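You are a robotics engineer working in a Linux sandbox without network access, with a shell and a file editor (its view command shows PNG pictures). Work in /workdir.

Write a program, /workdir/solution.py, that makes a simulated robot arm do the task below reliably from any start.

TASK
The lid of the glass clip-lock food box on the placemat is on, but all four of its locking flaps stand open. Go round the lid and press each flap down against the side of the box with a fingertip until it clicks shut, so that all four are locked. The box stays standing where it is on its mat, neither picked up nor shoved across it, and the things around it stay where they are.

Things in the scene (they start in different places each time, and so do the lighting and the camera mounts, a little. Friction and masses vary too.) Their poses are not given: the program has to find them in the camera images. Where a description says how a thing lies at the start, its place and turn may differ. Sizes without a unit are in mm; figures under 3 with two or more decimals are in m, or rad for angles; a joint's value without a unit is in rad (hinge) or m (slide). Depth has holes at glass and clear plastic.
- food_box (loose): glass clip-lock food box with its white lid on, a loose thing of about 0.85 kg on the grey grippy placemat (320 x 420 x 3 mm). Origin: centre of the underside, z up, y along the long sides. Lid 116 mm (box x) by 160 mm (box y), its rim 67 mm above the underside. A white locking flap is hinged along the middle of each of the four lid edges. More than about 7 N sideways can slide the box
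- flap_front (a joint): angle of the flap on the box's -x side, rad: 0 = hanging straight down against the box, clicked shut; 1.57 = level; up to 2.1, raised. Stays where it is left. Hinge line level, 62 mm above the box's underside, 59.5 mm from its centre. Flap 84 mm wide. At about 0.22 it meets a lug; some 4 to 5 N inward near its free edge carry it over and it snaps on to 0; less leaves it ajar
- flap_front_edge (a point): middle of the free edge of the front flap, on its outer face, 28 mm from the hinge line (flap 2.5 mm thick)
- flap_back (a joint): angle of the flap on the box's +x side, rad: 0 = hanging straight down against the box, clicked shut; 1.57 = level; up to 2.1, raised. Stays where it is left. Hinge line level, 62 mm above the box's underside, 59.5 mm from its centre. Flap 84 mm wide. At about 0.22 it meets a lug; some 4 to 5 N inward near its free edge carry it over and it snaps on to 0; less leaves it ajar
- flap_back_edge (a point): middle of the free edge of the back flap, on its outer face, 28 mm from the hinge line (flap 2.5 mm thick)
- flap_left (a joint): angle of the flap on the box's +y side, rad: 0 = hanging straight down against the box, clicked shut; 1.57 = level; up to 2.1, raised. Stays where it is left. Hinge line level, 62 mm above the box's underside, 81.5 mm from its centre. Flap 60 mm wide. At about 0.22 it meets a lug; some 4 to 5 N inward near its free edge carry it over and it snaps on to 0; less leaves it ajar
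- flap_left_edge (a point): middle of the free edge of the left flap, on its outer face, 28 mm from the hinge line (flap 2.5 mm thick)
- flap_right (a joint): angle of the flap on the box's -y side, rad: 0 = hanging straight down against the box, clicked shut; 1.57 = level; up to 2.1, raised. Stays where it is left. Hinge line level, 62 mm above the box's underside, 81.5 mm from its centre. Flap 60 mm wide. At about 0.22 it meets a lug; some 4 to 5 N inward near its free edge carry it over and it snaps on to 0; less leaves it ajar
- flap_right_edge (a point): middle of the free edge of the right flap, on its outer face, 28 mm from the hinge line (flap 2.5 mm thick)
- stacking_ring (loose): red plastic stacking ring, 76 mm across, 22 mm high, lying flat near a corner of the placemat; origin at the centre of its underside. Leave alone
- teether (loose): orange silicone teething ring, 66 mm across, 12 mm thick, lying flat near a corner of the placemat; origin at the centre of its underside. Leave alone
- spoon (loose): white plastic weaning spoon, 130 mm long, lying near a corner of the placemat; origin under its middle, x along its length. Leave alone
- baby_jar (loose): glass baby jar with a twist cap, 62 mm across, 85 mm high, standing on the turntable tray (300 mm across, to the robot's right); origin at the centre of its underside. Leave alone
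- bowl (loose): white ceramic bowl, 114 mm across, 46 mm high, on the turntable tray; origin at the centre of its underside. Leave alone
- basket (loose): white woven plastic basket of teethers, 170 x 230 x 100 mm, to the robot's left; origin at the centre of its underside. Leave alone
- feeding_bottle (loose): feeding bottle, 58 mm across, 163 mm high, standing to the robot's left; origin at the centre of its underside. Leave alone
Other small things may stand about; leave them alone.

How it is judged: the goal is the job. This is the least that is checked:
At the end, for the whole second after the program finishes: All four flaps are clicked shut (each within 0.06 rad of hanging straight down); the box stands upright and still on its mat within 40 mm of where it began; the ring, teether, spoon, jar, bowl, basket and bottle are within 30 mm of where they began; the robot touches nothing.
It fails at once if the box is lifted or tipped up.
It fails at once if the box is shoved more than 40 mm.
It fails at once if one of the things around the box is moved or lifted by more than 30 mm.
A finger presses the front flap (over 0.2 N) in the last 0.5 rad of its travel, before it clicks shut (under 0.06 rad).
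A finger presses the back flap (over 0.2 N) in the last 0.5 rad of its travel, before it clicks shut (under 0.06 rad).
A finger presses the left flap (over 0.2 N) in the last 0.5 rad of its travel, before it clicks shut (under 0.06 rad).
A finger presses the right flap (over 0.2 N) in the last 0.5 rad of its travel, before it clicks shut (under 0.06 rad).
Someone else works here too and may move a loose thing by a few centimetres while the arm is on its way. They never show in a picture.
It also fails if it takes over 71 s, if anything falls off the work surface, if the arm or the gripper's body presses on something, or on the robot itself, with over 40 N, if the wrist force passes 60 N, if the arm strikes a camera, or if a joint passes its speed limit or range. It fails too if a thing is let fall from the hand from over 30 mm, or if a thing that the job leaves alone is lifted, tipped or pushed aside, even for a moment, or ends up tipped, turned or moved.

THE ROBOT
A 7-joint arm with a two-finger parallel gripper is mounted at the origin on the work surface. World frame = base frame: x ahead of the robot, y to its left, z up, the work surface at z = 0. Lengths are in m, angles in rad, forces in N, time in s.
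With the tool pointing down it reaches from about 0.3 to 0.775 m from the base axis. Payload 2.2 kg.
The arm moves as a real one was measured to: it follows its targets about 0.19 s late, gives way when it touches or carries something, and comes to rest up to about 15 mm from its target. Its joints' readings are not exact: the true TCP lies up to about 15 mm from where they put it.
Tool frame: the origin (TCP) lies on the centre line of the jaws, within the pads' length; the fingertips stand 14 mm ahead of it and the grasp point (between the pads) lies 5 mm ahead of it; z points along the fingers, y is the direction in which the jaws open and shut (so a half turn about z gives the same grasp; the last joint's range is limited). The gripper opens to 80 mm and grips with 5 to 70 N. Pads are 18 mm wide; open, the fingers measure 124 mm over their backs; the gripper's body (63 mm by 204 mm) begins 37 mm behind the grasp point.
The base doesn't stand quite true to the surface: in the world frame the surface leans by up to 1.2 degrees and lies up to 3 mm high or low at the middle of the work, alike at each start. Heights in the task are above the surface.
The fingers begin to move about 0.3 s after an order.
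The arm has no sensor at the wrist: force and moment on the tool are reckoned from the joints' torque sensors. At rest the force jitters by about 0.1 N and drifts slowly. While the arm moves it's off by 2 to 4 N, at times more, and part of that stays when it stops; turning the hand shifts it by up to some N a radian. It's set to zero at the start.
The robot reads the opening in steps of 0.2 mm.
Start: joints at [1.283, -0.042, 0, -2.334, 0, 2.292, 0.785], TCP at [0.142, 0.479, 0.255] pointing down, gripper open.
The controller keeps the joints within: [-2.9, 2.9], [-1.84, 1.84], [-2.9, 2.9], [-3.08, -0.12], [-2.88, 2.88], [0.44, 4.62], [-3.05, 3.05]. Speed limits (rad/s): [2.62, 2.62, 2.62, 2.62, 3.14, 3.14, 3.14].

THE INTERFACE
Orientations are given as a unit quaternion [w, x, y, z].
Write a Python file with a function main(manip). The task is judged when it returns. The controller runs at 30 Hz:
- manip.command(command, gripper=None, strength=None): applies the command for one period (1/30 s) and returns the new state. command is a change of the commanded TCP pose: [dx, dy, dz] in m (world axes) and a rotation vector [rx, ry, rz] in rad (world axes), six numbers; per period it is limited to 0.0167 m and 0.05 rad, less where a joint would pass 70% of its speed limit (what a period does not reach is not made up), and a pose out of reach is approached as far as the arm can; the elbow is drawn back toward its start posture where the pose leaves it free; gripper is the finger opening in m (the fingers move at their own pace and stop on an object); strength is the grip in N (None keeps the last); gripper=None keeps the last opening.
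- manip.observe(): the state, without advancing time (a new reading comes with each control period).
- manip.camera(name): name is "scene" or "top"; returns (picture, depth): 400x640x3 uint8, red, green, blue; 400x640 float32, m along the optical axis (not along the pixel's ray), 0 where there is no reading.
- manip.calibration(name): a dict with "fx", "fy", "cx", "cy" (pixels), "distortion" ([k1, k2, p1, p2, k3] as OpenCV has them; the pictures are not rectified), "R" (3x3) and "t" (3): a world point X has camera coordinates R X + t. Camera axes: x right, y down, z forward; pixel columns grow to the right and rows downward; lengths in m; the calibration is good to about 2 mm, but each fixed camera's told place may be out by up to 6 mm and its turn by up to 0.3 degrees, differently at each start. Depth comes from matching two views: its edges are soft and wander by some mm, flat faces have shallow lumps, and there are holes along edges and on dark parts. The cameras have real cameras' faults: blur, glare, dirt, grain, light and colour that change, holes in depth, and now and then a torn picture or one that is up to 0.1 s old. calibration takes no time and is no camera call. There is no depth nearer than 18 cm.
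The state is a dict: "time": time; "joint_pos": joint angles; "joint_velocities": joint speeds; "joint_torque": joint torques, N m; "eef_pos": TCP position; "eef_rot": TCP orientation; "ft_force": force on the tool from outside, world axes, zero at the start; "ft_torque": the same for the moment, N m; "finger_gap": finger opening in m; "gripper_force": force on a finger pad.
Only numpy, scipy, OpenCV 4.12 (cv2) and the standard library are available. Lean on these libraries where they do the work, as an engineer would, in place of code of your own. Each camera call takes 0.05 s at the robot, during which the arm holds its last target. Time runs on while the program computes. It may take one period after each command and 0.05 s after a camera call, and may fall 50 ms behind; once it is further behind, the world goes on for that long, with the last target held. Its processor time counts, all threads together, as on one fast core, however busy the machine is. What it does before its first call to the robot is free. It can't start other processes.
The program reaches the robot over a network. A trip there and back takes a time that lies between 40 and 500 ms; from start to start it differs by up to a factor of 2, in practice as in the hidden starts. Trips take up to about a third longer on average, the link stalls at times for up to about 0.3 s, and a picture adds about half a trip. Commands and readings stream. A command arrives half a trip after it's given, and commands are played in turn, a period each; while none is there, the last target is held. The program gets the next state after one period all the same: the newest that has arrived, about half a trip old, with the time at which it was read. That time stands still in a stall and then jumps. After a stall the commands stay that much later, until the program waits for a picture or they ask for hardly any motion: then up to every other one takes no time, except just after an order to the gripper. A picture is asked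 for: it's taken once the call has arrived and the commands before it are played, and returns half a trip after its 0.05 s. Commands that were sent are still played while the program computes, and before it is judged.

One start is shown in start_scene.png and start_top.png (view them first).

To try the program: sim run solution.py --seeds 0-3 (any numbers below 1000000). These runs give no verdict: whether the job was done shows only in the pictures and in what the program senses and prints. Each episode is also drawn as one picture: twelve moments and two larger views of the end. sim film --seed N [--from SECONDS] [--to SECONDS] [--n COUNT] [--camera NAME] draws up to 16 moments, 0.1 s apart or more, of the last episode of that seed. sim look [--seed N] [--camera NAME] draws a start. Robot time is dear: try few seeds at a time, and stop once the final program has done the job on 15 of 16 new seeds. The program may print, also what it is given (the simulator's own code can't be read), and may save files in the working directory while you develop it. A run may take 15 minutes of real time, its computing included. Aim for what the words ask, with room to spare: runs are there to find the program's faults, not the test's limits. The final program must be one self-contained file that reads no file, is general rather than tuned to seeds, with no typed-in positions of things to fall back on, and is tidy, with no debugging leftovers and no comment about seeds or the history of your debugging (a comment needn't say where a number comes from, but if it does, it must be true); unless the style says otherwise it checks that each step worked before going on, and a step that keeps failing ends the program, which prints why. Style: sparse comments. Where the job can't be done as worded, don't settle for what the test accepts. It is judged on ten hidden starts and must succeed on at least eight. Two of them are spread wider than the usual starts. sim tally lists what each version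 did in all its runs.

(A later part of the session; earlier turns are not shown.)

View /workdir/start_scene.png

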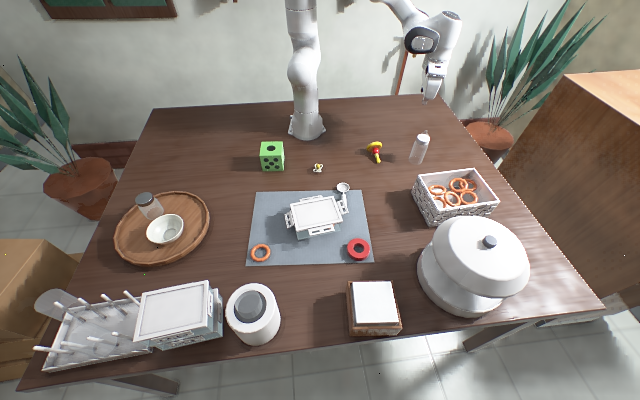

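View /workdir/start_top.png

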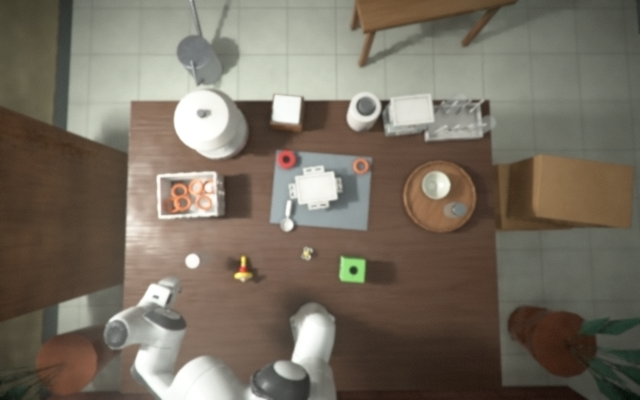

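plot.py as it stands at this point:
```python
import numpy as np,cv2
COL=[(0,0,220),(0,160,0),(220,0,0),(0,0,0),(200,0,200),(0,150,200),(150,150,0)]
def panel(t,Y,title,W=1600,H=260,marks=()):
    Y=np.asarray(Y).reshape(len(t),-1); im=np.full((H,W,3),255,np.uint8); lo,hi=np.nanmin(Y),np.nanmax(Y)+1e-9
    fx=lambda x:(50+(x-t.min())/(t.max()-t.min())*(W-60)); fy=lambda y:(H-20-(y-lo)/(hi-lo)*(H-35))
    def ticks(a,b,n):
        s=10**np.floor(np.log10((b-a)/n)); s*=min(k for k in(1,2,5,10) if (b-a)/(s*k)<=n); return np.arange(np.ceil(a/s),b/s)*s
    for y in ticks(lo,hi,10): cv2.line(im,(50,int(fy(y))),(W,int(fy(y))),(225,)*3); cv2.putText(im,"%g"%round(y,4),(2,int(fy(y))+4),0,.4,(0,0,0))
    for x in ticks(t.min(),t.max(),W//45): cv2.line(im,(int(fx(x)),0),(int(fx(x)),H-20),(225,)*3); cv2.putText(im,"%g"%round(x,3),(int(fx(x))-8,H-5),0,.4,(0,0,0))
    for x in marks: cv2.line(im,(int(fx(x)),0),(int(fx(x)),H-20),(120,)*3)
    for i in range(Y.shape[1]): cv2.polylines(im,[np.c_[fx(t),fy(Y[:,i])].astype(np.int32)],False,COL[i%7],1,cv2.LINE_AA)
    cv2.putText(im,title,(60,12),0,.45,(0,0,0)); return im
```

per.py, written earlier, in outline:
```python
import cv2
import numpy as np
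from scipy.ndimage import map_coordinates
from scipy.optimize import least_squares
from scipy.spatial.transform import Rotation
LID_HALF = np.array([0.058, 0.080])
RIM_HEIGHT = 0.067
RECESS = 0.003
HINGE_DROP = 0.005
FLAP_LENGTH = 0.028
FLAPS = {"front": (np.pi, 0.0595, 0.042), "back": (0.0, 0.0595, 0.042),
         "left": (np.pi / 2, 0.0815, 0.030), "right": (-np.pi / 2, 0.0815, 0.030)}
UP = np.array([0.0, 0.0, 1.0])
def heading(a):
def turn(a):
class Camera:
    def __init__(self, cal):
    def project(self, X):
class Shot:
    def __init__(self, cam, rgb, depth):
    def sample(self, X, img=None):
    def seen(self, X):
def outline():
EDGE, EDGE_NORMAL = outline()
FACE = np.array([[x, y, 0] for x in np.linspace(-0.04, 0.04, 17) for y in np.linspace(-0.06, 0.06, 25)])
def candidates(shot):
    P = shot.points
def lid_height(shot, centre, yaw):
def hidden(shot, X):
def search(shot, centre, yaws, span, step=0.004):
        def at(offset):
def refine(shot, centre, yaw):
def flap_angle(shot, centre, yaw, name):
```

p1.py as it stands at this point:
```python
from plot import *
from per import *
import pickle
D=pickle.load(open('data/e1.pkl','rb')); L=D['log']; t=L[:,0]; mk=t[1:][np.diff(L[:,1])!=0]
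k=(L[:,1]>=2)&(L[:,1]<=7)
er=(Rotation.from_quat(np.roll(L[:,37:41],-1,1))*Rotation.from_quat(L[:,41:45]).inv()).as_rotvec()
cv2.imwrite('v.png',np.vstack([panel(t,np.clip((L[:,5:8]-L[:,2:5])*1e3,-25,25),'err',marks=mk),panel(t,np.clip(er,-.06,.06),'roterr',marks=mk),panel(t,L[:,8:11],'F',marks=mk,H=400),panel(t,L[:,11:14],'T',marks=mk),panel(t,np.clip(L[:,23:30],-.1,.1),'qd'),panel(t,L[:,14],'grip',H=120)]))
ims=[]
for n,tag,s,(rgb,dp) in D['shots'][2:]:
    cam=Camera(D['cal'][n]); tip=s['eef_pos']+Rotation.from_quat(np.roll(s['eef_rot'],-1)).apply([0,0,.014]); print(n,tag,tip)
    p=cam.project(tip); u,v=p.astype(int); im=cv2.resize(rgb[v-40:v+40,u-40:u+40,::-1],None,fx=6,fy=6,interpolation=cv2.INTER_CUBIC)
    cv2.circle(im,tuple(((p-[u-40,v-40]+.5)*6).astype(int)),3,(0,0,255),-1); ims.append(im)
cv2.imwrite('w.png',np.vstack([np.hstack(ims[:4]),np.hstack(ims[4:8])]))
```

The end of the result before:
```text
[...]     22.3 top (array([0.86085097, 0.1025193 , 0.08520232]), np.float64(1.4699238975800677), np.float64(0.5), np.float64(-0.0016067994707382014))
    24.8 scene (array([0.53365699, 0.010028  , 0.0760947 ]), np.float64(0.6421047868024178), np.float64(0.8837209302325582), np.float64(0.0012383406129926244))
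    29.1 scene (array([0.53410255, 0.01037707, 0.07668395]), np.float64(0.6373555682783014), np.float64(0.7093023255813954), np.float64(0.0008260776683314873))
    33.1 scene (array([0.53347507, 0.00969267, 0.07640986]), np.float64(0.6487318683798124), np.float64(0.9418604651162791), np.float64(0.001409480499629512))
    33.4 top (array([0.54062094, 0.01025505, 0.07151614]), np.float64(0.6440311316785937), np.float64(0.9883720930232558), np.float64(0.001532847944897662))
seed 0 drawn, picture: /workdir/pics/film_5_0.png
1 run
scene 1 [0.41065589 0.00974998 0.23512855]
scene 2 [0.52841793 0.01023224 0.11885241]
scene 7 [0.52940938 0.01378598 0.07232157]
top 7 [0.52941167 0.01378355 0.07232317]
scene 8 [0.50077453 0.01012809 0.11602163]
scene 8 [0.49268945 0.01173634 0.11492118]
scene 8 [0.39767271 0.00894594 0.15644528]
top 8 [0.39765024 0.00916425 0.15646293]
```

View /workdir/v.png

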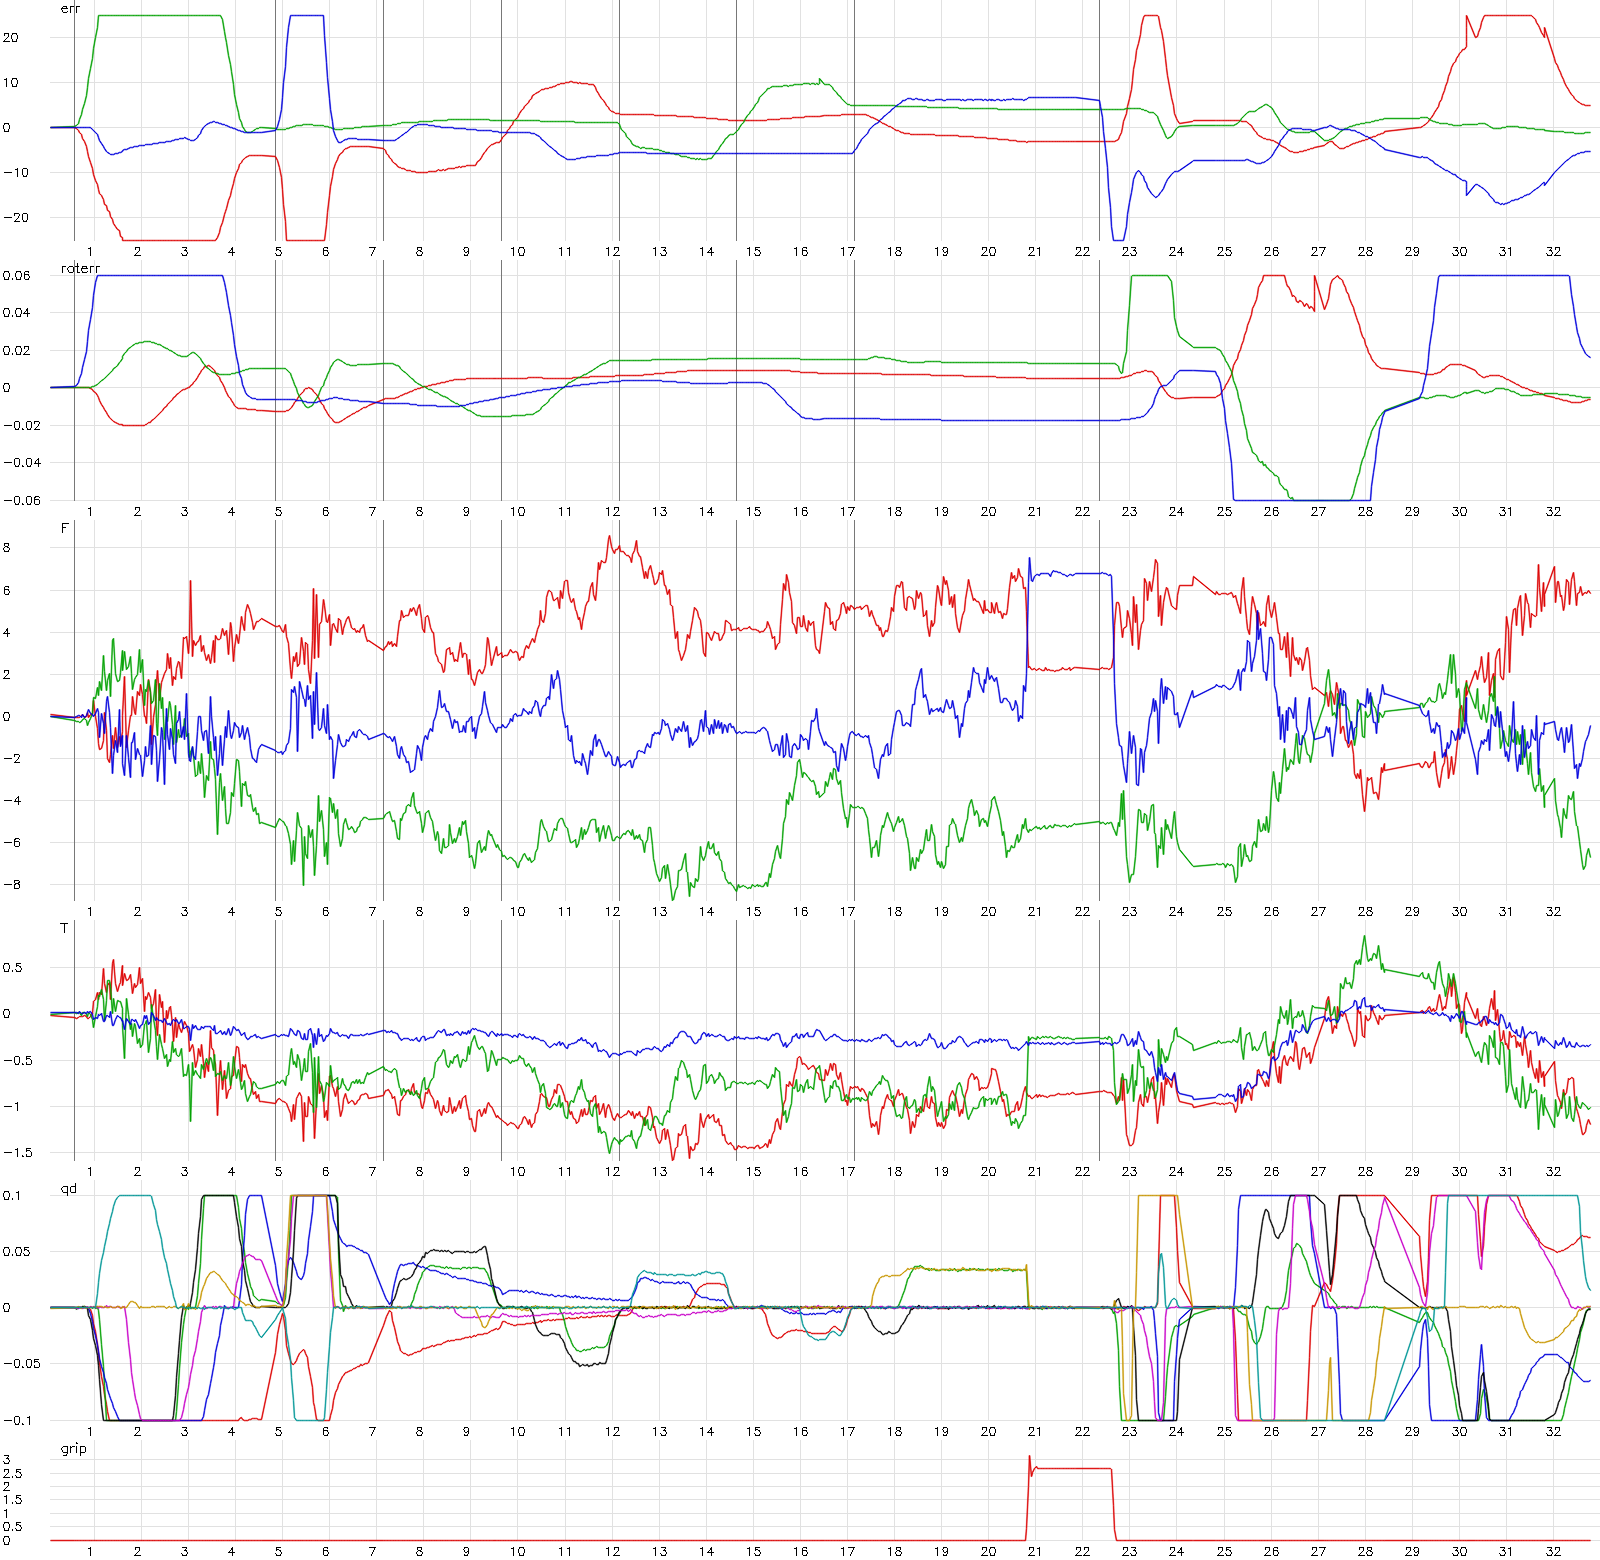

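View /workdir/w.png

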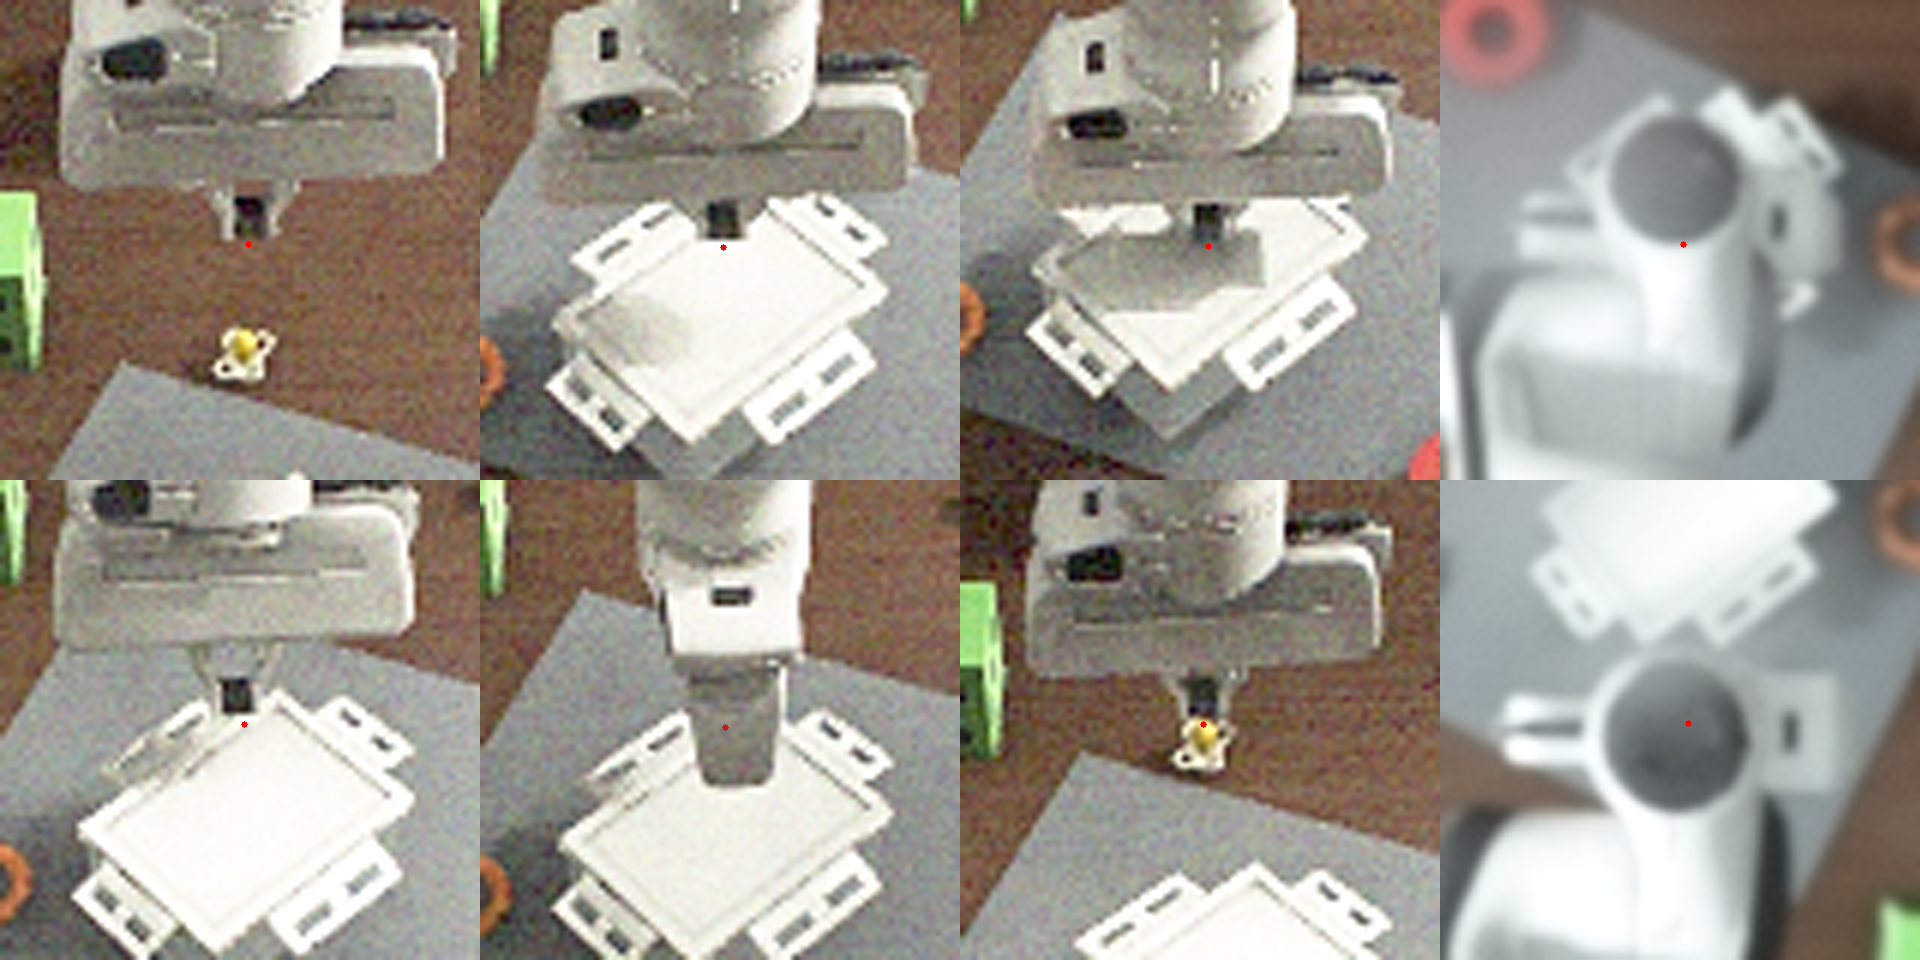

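```bash
cd /workdir; cat > kin.py <<'E'
DH = [(0, 0.333, 0), (0, 0, -1), (0, 0.316, 1), (0.0825, 0, 1), (-0.0825, 0.384, -1), (0, 0, 1), (0.088, 0, 1)]

def jacobian(q, tcp):
    R, p, columns = np.eye(3), np.zeros(3), []
    for (a, d, twist), angle in zip(DH, q):
        p = p + a * R[:, 0]
        c, s = 1 - abs(twist), twist
        R = R @ np.array([[1, 0, 0], [0, c, -s], [0, s, c]]) @ turn(angle)
        p = p + d * R[:, 2]
        columns.append(np.r_[np.cross(R[:, 2], tcp - p), R[:, 2]])
    jacobian.last=(R,p)
    return np.array(columns).T
E
cat > p2.py <<'E'
from plot import *
from per import *
exec(open('kin.py').read())
import pickle
D=pickle.load(open('data/e1.pkl','rb')); L=D['log']; L=L[(L[:,1]>=2)&(L[:,1]<=7)]; t=L[:,0]
Rm=Rotation.from_quat(np.roll(L[:,37:41],-1,1)); Rc=Rotation.from_quat(L[:,41:45])
out=[]
for lag in (8,):
  for i in range(len(L)):
    j=max(i-lag,0); J=jacobian(L[i,16:23],L[i,5:8])
    out.append(np.linalg.pinv(J)@np.r_[L[j,2:5]-L[i,5:8],(Rc[j]*Rm[i].inv()).as_rotvec()])
R,p=jacobian.last; print(R.T@(L[-1,5:8]-p), L[-1,16:23])
out=np.clip(np.array(out),-.025,.025)
cv2.imwrite('v.png',np.vstack([panel(t,np.c_[out[:,j],np.clip(L[:,23+j],-.06,.06)/4],'j%d'%(j+1),H=200) for j in range(7)]))
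E
python3 p2.py; for s in 10 11 12 13 14 15 16 17 18 19 20 21; do sim look --seed $s --camera top; done; ls pics
```

View /workdir/v.png

```text
[-3.50651283e-16 -3.51376613e-16  2.05600000e-01] [ 0.03352594  0.38096658 -0.0075164  -2.28114026  0.01743776  2.64919898
  0.81419438]
picture: /workdir/pics/look_1.png
picture: /workdir/pics/look_2.png
picture: /workdir/pics/look_3.png
picture: /workdir/pics/look_4.png
picture: /workdir/pics/look_5.png
picture: /workdir/pics/look_6.png
picture: /workdir/pics/look_7.png
picture: /workdir/pics/look_8.png
picture: /workdir/pics/look_9.png
picture: /workdir/pics/look_10.png
picture: /workdir/pics/look_11.png
picture: /workdir/pics/look_12.png
film_5_0.png
look_1.png
look_10.png
look_11.png
look_12.png
look_2.png
look_3.png
look_4.png
look_5.png
look_6.png
look_7.png
look_8.png
look_9.png
```

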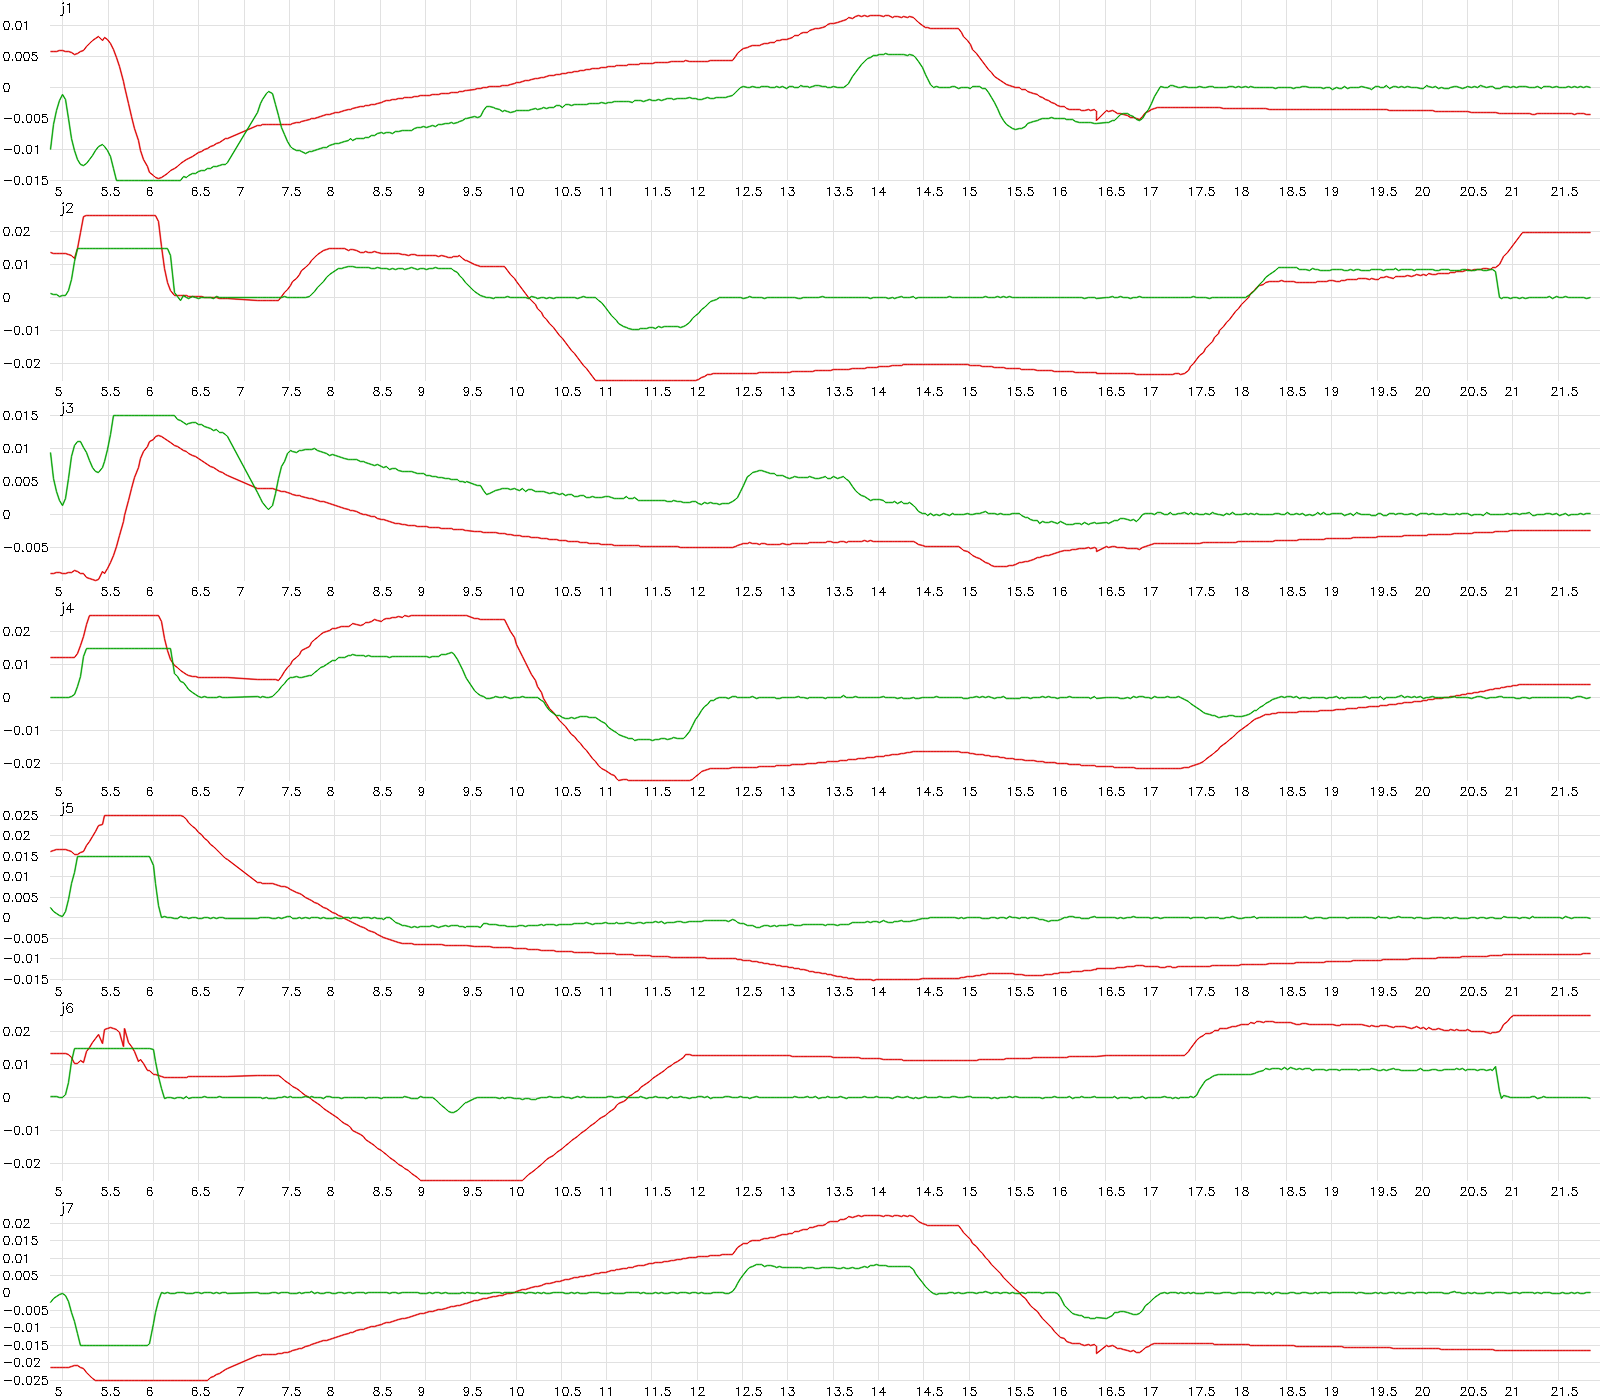

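```bash
cd /workdir; python3 -c "
import cv2,numpy as np
I=[cv2.imread('pics/look_%d.png'%i) for i in range(1,13)]; print(I[0].shape)
I=[cv2.resize(cv2.resize(i,(640,400))[70:310,130:510],None,fx=1.3,fy=1.3) for i in I]
cv2.imwrite('w.png',np.vstack([np.hstack(I[k:k+3]) for k in (0,3,6,9)]))"
cat > mot.py <<'E'
DT = 1 / 30
LAG = 0.27
def down(yaw, tilt=0.0):
    return Rotation.from_euler("z", yaw) * Rotation.from_euler("y", tilt) * Rotation.from_euler("x", np.pi)
class Arm:
    def __init__(self, m):
        self.m = m; self.s = m.observe()
        self.rot = Rotation.from_quat(np.roll(self.s["eef_rot"], -1))
        self.sent = np.array(self.s["eef_pos"]); self.goal=self.tip; self.trim=np.zeros(3)
        self.past=[self.goal]*8
        self.log=[]; self.tag=0
    @property
    def tip(self):
        return self.s["eef_pos"]+Rotation.from_quat(np.roll(self.s["eef_rot"], -1)).apply([0,0,.014])
    @property
    def pad(self): return self.s["gripper_force"]
    def step(self, goal=None, rot=None, servo=np.eye(3), **kw):
        goal = self.goal if goal is None else goal; rot = self.rot if rot is None else rot
        if np.linalg.norm(goal-self.past[0])<0.015:
            self.trim=np.clip(self.trim+2.0*DT*servo@np.clip(self.past[0]-self.tip,-.008,.008),-.015,.015)
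        pos=goal+self.trim-rot.apply([0,0,.014])
        self.s = self.m.command(np.r_[pos - self.sent, (rot * self.rot.inv()).as_rotvec()], **kw)
        self.sent, self.rot, self.goal = pos, rot, goal
        self.past=self.past[1:]+[goal]
        s=self.s
        self.log.append(np.r_[s["time"],self.tag,self.goal,self.tip,s["ft_force"],self.trim,s["gripper_force"],s["finger_gap"],s["joint_pos"]])
    def wait(self,t,**kw):
        for _ in range(round(t/DT)): self.step(**kw)
    def move(self,pos,rot=None,speed=0.25,**kw):
        p0,r0=self.goal,self.rot; rv=((rot or r0)*r0.inv()).as_rotvec()
        n=int(max(np.linalg.norm(pos-p0)/speed,np.linalg.norm(rv)/0.85,0.3)*1.57/DT)
        for i in range(1,n+1):
            u=.5-.5*np.cos(np.pi*i/n); self.step(p0+u*(pos-p0),Rotation.from_rotvec(u*rv)*r0,**kw)
    def line(self,d,speed,stop=None,**kw):
        n=int(np.linalg.norm(d)/speed/DT)
        for i in range(n):
            self.step(self.goal+np.array(d)/n,**kw)
            if stop and stop(): return True

def pads_pixel(shot, tip):
    u,v=np.rint(shot.cam.project(tip)).astype(int)
    patch=cv2.resize(shot.rgb[v-14:v+15,u-14:u+15].mean(2).astype(np.float32),None,fx=4,fy=4,interpolation=cv2.INTER_LINEAR)
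    k=np.zeros((24,36),np.float32); k[:12,9:27]=-1/(12*18); k[12:,9:27]=.5/(12*18); k[:12,:9]=k[:12,27:]=.25/(12*9)
    r=cv2.matchTemplate(patch,k,cv2.TM_CCORR); _,best,_,(x,y)=cv2.minMaxLoc(r)
    return np.array([u-14+(x+18)/4-.5,v-14+(y+12)/4-.5]),best
E
cat per.py mot.py > e2.py; cat >> e2.py <<'E'
import pickle
def main(m):
    cams={n:Camera(m.calibration(n)) for n in ("scene","top")}
    a=Arm(m); a.step(gripper=0.0,strength=40); D={"cal":{n:m.calibration(n) for n in cams},"shots":[],"press":[]}
    def look(n="scene"):
        im=m.camera(n); a.s=m.observe(); D["shots"].append((n,a.tag,a.s,im))
        sh=Shot(cams[n],*im); r=find(sh)[0]; print(round(m.observe()["time"],1),n,r); return r[0],r[1],sh
    c,yaw,_=look("top")
    a.tag=1; a.move(np.array([c[0]-.05,c[1],.25]),down(0)); c,yaw,_=look()
    a.tag=2; a.move(c+[0,0,.03]); a.line([0,0,-.06],.025,lambda:a.pad>.3); z=a.tip[2]; 
    a.tag=3; a.move(a.goal+[0,0,.03]); a.wait(.5); c,yaw,sh=look()
    dz=z+RECESS-c[2]; uv,sc=pads_pixel(sh,a.tip)
    ray=cams["scene"].R.T@np.r_[cv2.undistortPoints(uv.reshape(1,1,2),cams["scene"].K,cams["scene"].dist).ravel(),1]; o=cams["scene"].origin
    P=o+ray*(a.tip[2]-dz-o[2])/ray[2]-[.009,0,0]; off=a.tip-P; print("off",off,sc)
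    hy=0
    for i,name in enumerate(("front","back","left","right")):
        ang,hinge,half=FLAPS[name]; n=heading(yaw+ang); t=heading(yaw+ang+np.pi/2)
        hy=(yaw+ang+1.2)%np.pi-1.2
        root=c+off+hinge*n-HINGE_DROP*UP
        rot=Rotation.from_rotvec(.08*t)*down(hy)
        a.tag=10*(i+1); a.move(root+.023*n+.04*UP,rot); a.wait(.4)
        D["press"].append((root,n,t))
        a.tag+=1; a.line([0,0,-.066],.03,lambda:a.pad>4); a.wait(.3)
        a.tag+=1; peak=[0]
        def stop():
            peak[0]=max(peak[0],a.pad); return a.pad>5 or (peak[0]>1 and a.pad<.4*peak[0])
        a.line(-.026*n-.004*UP,.010,stop,servo=np.eye(3)-np.outer(n,n)); a.wait(.3,servo=np.zeros((3,3)))
        a.tag+=1; a.move(root+.03*n-.026*UP); a.move(root+.03*n+.04*UP)
        if i in (0,2): 
            a.move(c+off+[-.03,0,.05]); c,y2,_=look(); yaw+=(y2-yaw+np.pi/2)%np.pi-np.pi/2
    a.tag=50; a.move(c+[-.2,0,.15]); a.wait(.4); look(); look("top")
    D["log"]=np.array(a.log); pickle.dump(D,open("/workdir/data/e2.pkl","wb"))
E
sim run e2.py --seeds 0
cat > p3.py <<'E'
from plot import *
import pickle,sys
D=pickle.load(open(sys.argv[1],'rb')); L=D['log']; cols=[]
for i,(root,n,t) in enumerate(D['press']):
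    K=L[(L[:,1]>=10*(i+1)+1)&(L[:,1]<=10*(i+1)+3)]; K=K[K[:,0]<K[K[:,1]==10*(i+1)+2][-1,0]+.8]; T=K[:,0]; B=np.c_[n,t,[0,0,1]]; mk=T[1:][np.diff(K[:,1])!=0]
    g=(K[:,2:5]-root)@B*1e3; p=(K[:,5:8]-root)@B*1e3
    cols.append(np.hstack([panel(T,np.c_[p-[9,0,0],g-[9,0,0]],'n t z',W=640,H=380,marks=mk),panel(T,K[:,14],'pad',W=640,H=380,marks=mk),panel(T,(K[:,8:11]-K[:10,8:11].mean(0))@B,'F',W=640,H=380,marks=mk)]))
cv2.imwrite('v.png',np.vstack(cols))
E
python3 p3.py data/e2.pkl
```

View /workdir/w.png

View /workdir/v.png

```text
(400, 640, 3)
seed 0: ran (40.11 s, 0.58 s of it while the program computed)
  peaks (forces smoothed over 0.04 s; joint_speed as a share of its limit): {'wrist_N': 14.07, 'joint_speed': 0.39}
  printed:
    0.3 top (array([0.54059804, 0.01032259, 0.07074187]), np.float64(0.6452178682632508), np.float64(1.0), np.float64(0.0017999901688993442))
    4.3 scene (array([0.53387891, 0.009569  , 0.07703213]), np.float64(0.6480129252167566), np.float64(0.9418604651162791), np.float64(0.001082830841576301))
    8.1 scene (array([0.5342383 , 0.0097696 , 0.07627598]), np.float64(0.643587450955392), np.float64(0.6395348837209303), np.float64(0.0013757976572671073))
    off [ 0.01245771 -0.00047346 -0.00122209] 116.52508544921875
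    15.4 scene (array([0.53322686, 0.00985027, 0.07646785]), np.float64(0.6491763286639821), np.float64(0.9302325581395349), np.float64(0.001378219886130741))
    29.5 scene (array([0.53395659, 0.00947355, 0.07604138]), np.float64(0.6570121296088427), np.float64(0.6511627906976745), np.float64(0.0009363261479754895))
    38.6 scene (array([0.53384802, 0.00895207, 0.07677645]), np.float64(0.677056559088795), np.float64(0.9767441860465116), np.float64(0.0010851457127764468))
    38.8 top (array([0.54121876, 0.00943429, 0.06999246]), np.float64(0.6729238973411107), np.float64(0.9767441860465116), np.float64(0.0017942003799879963))
seed 0 drawn, picture: /workdir/pics/film_6_0.png
1 run
```

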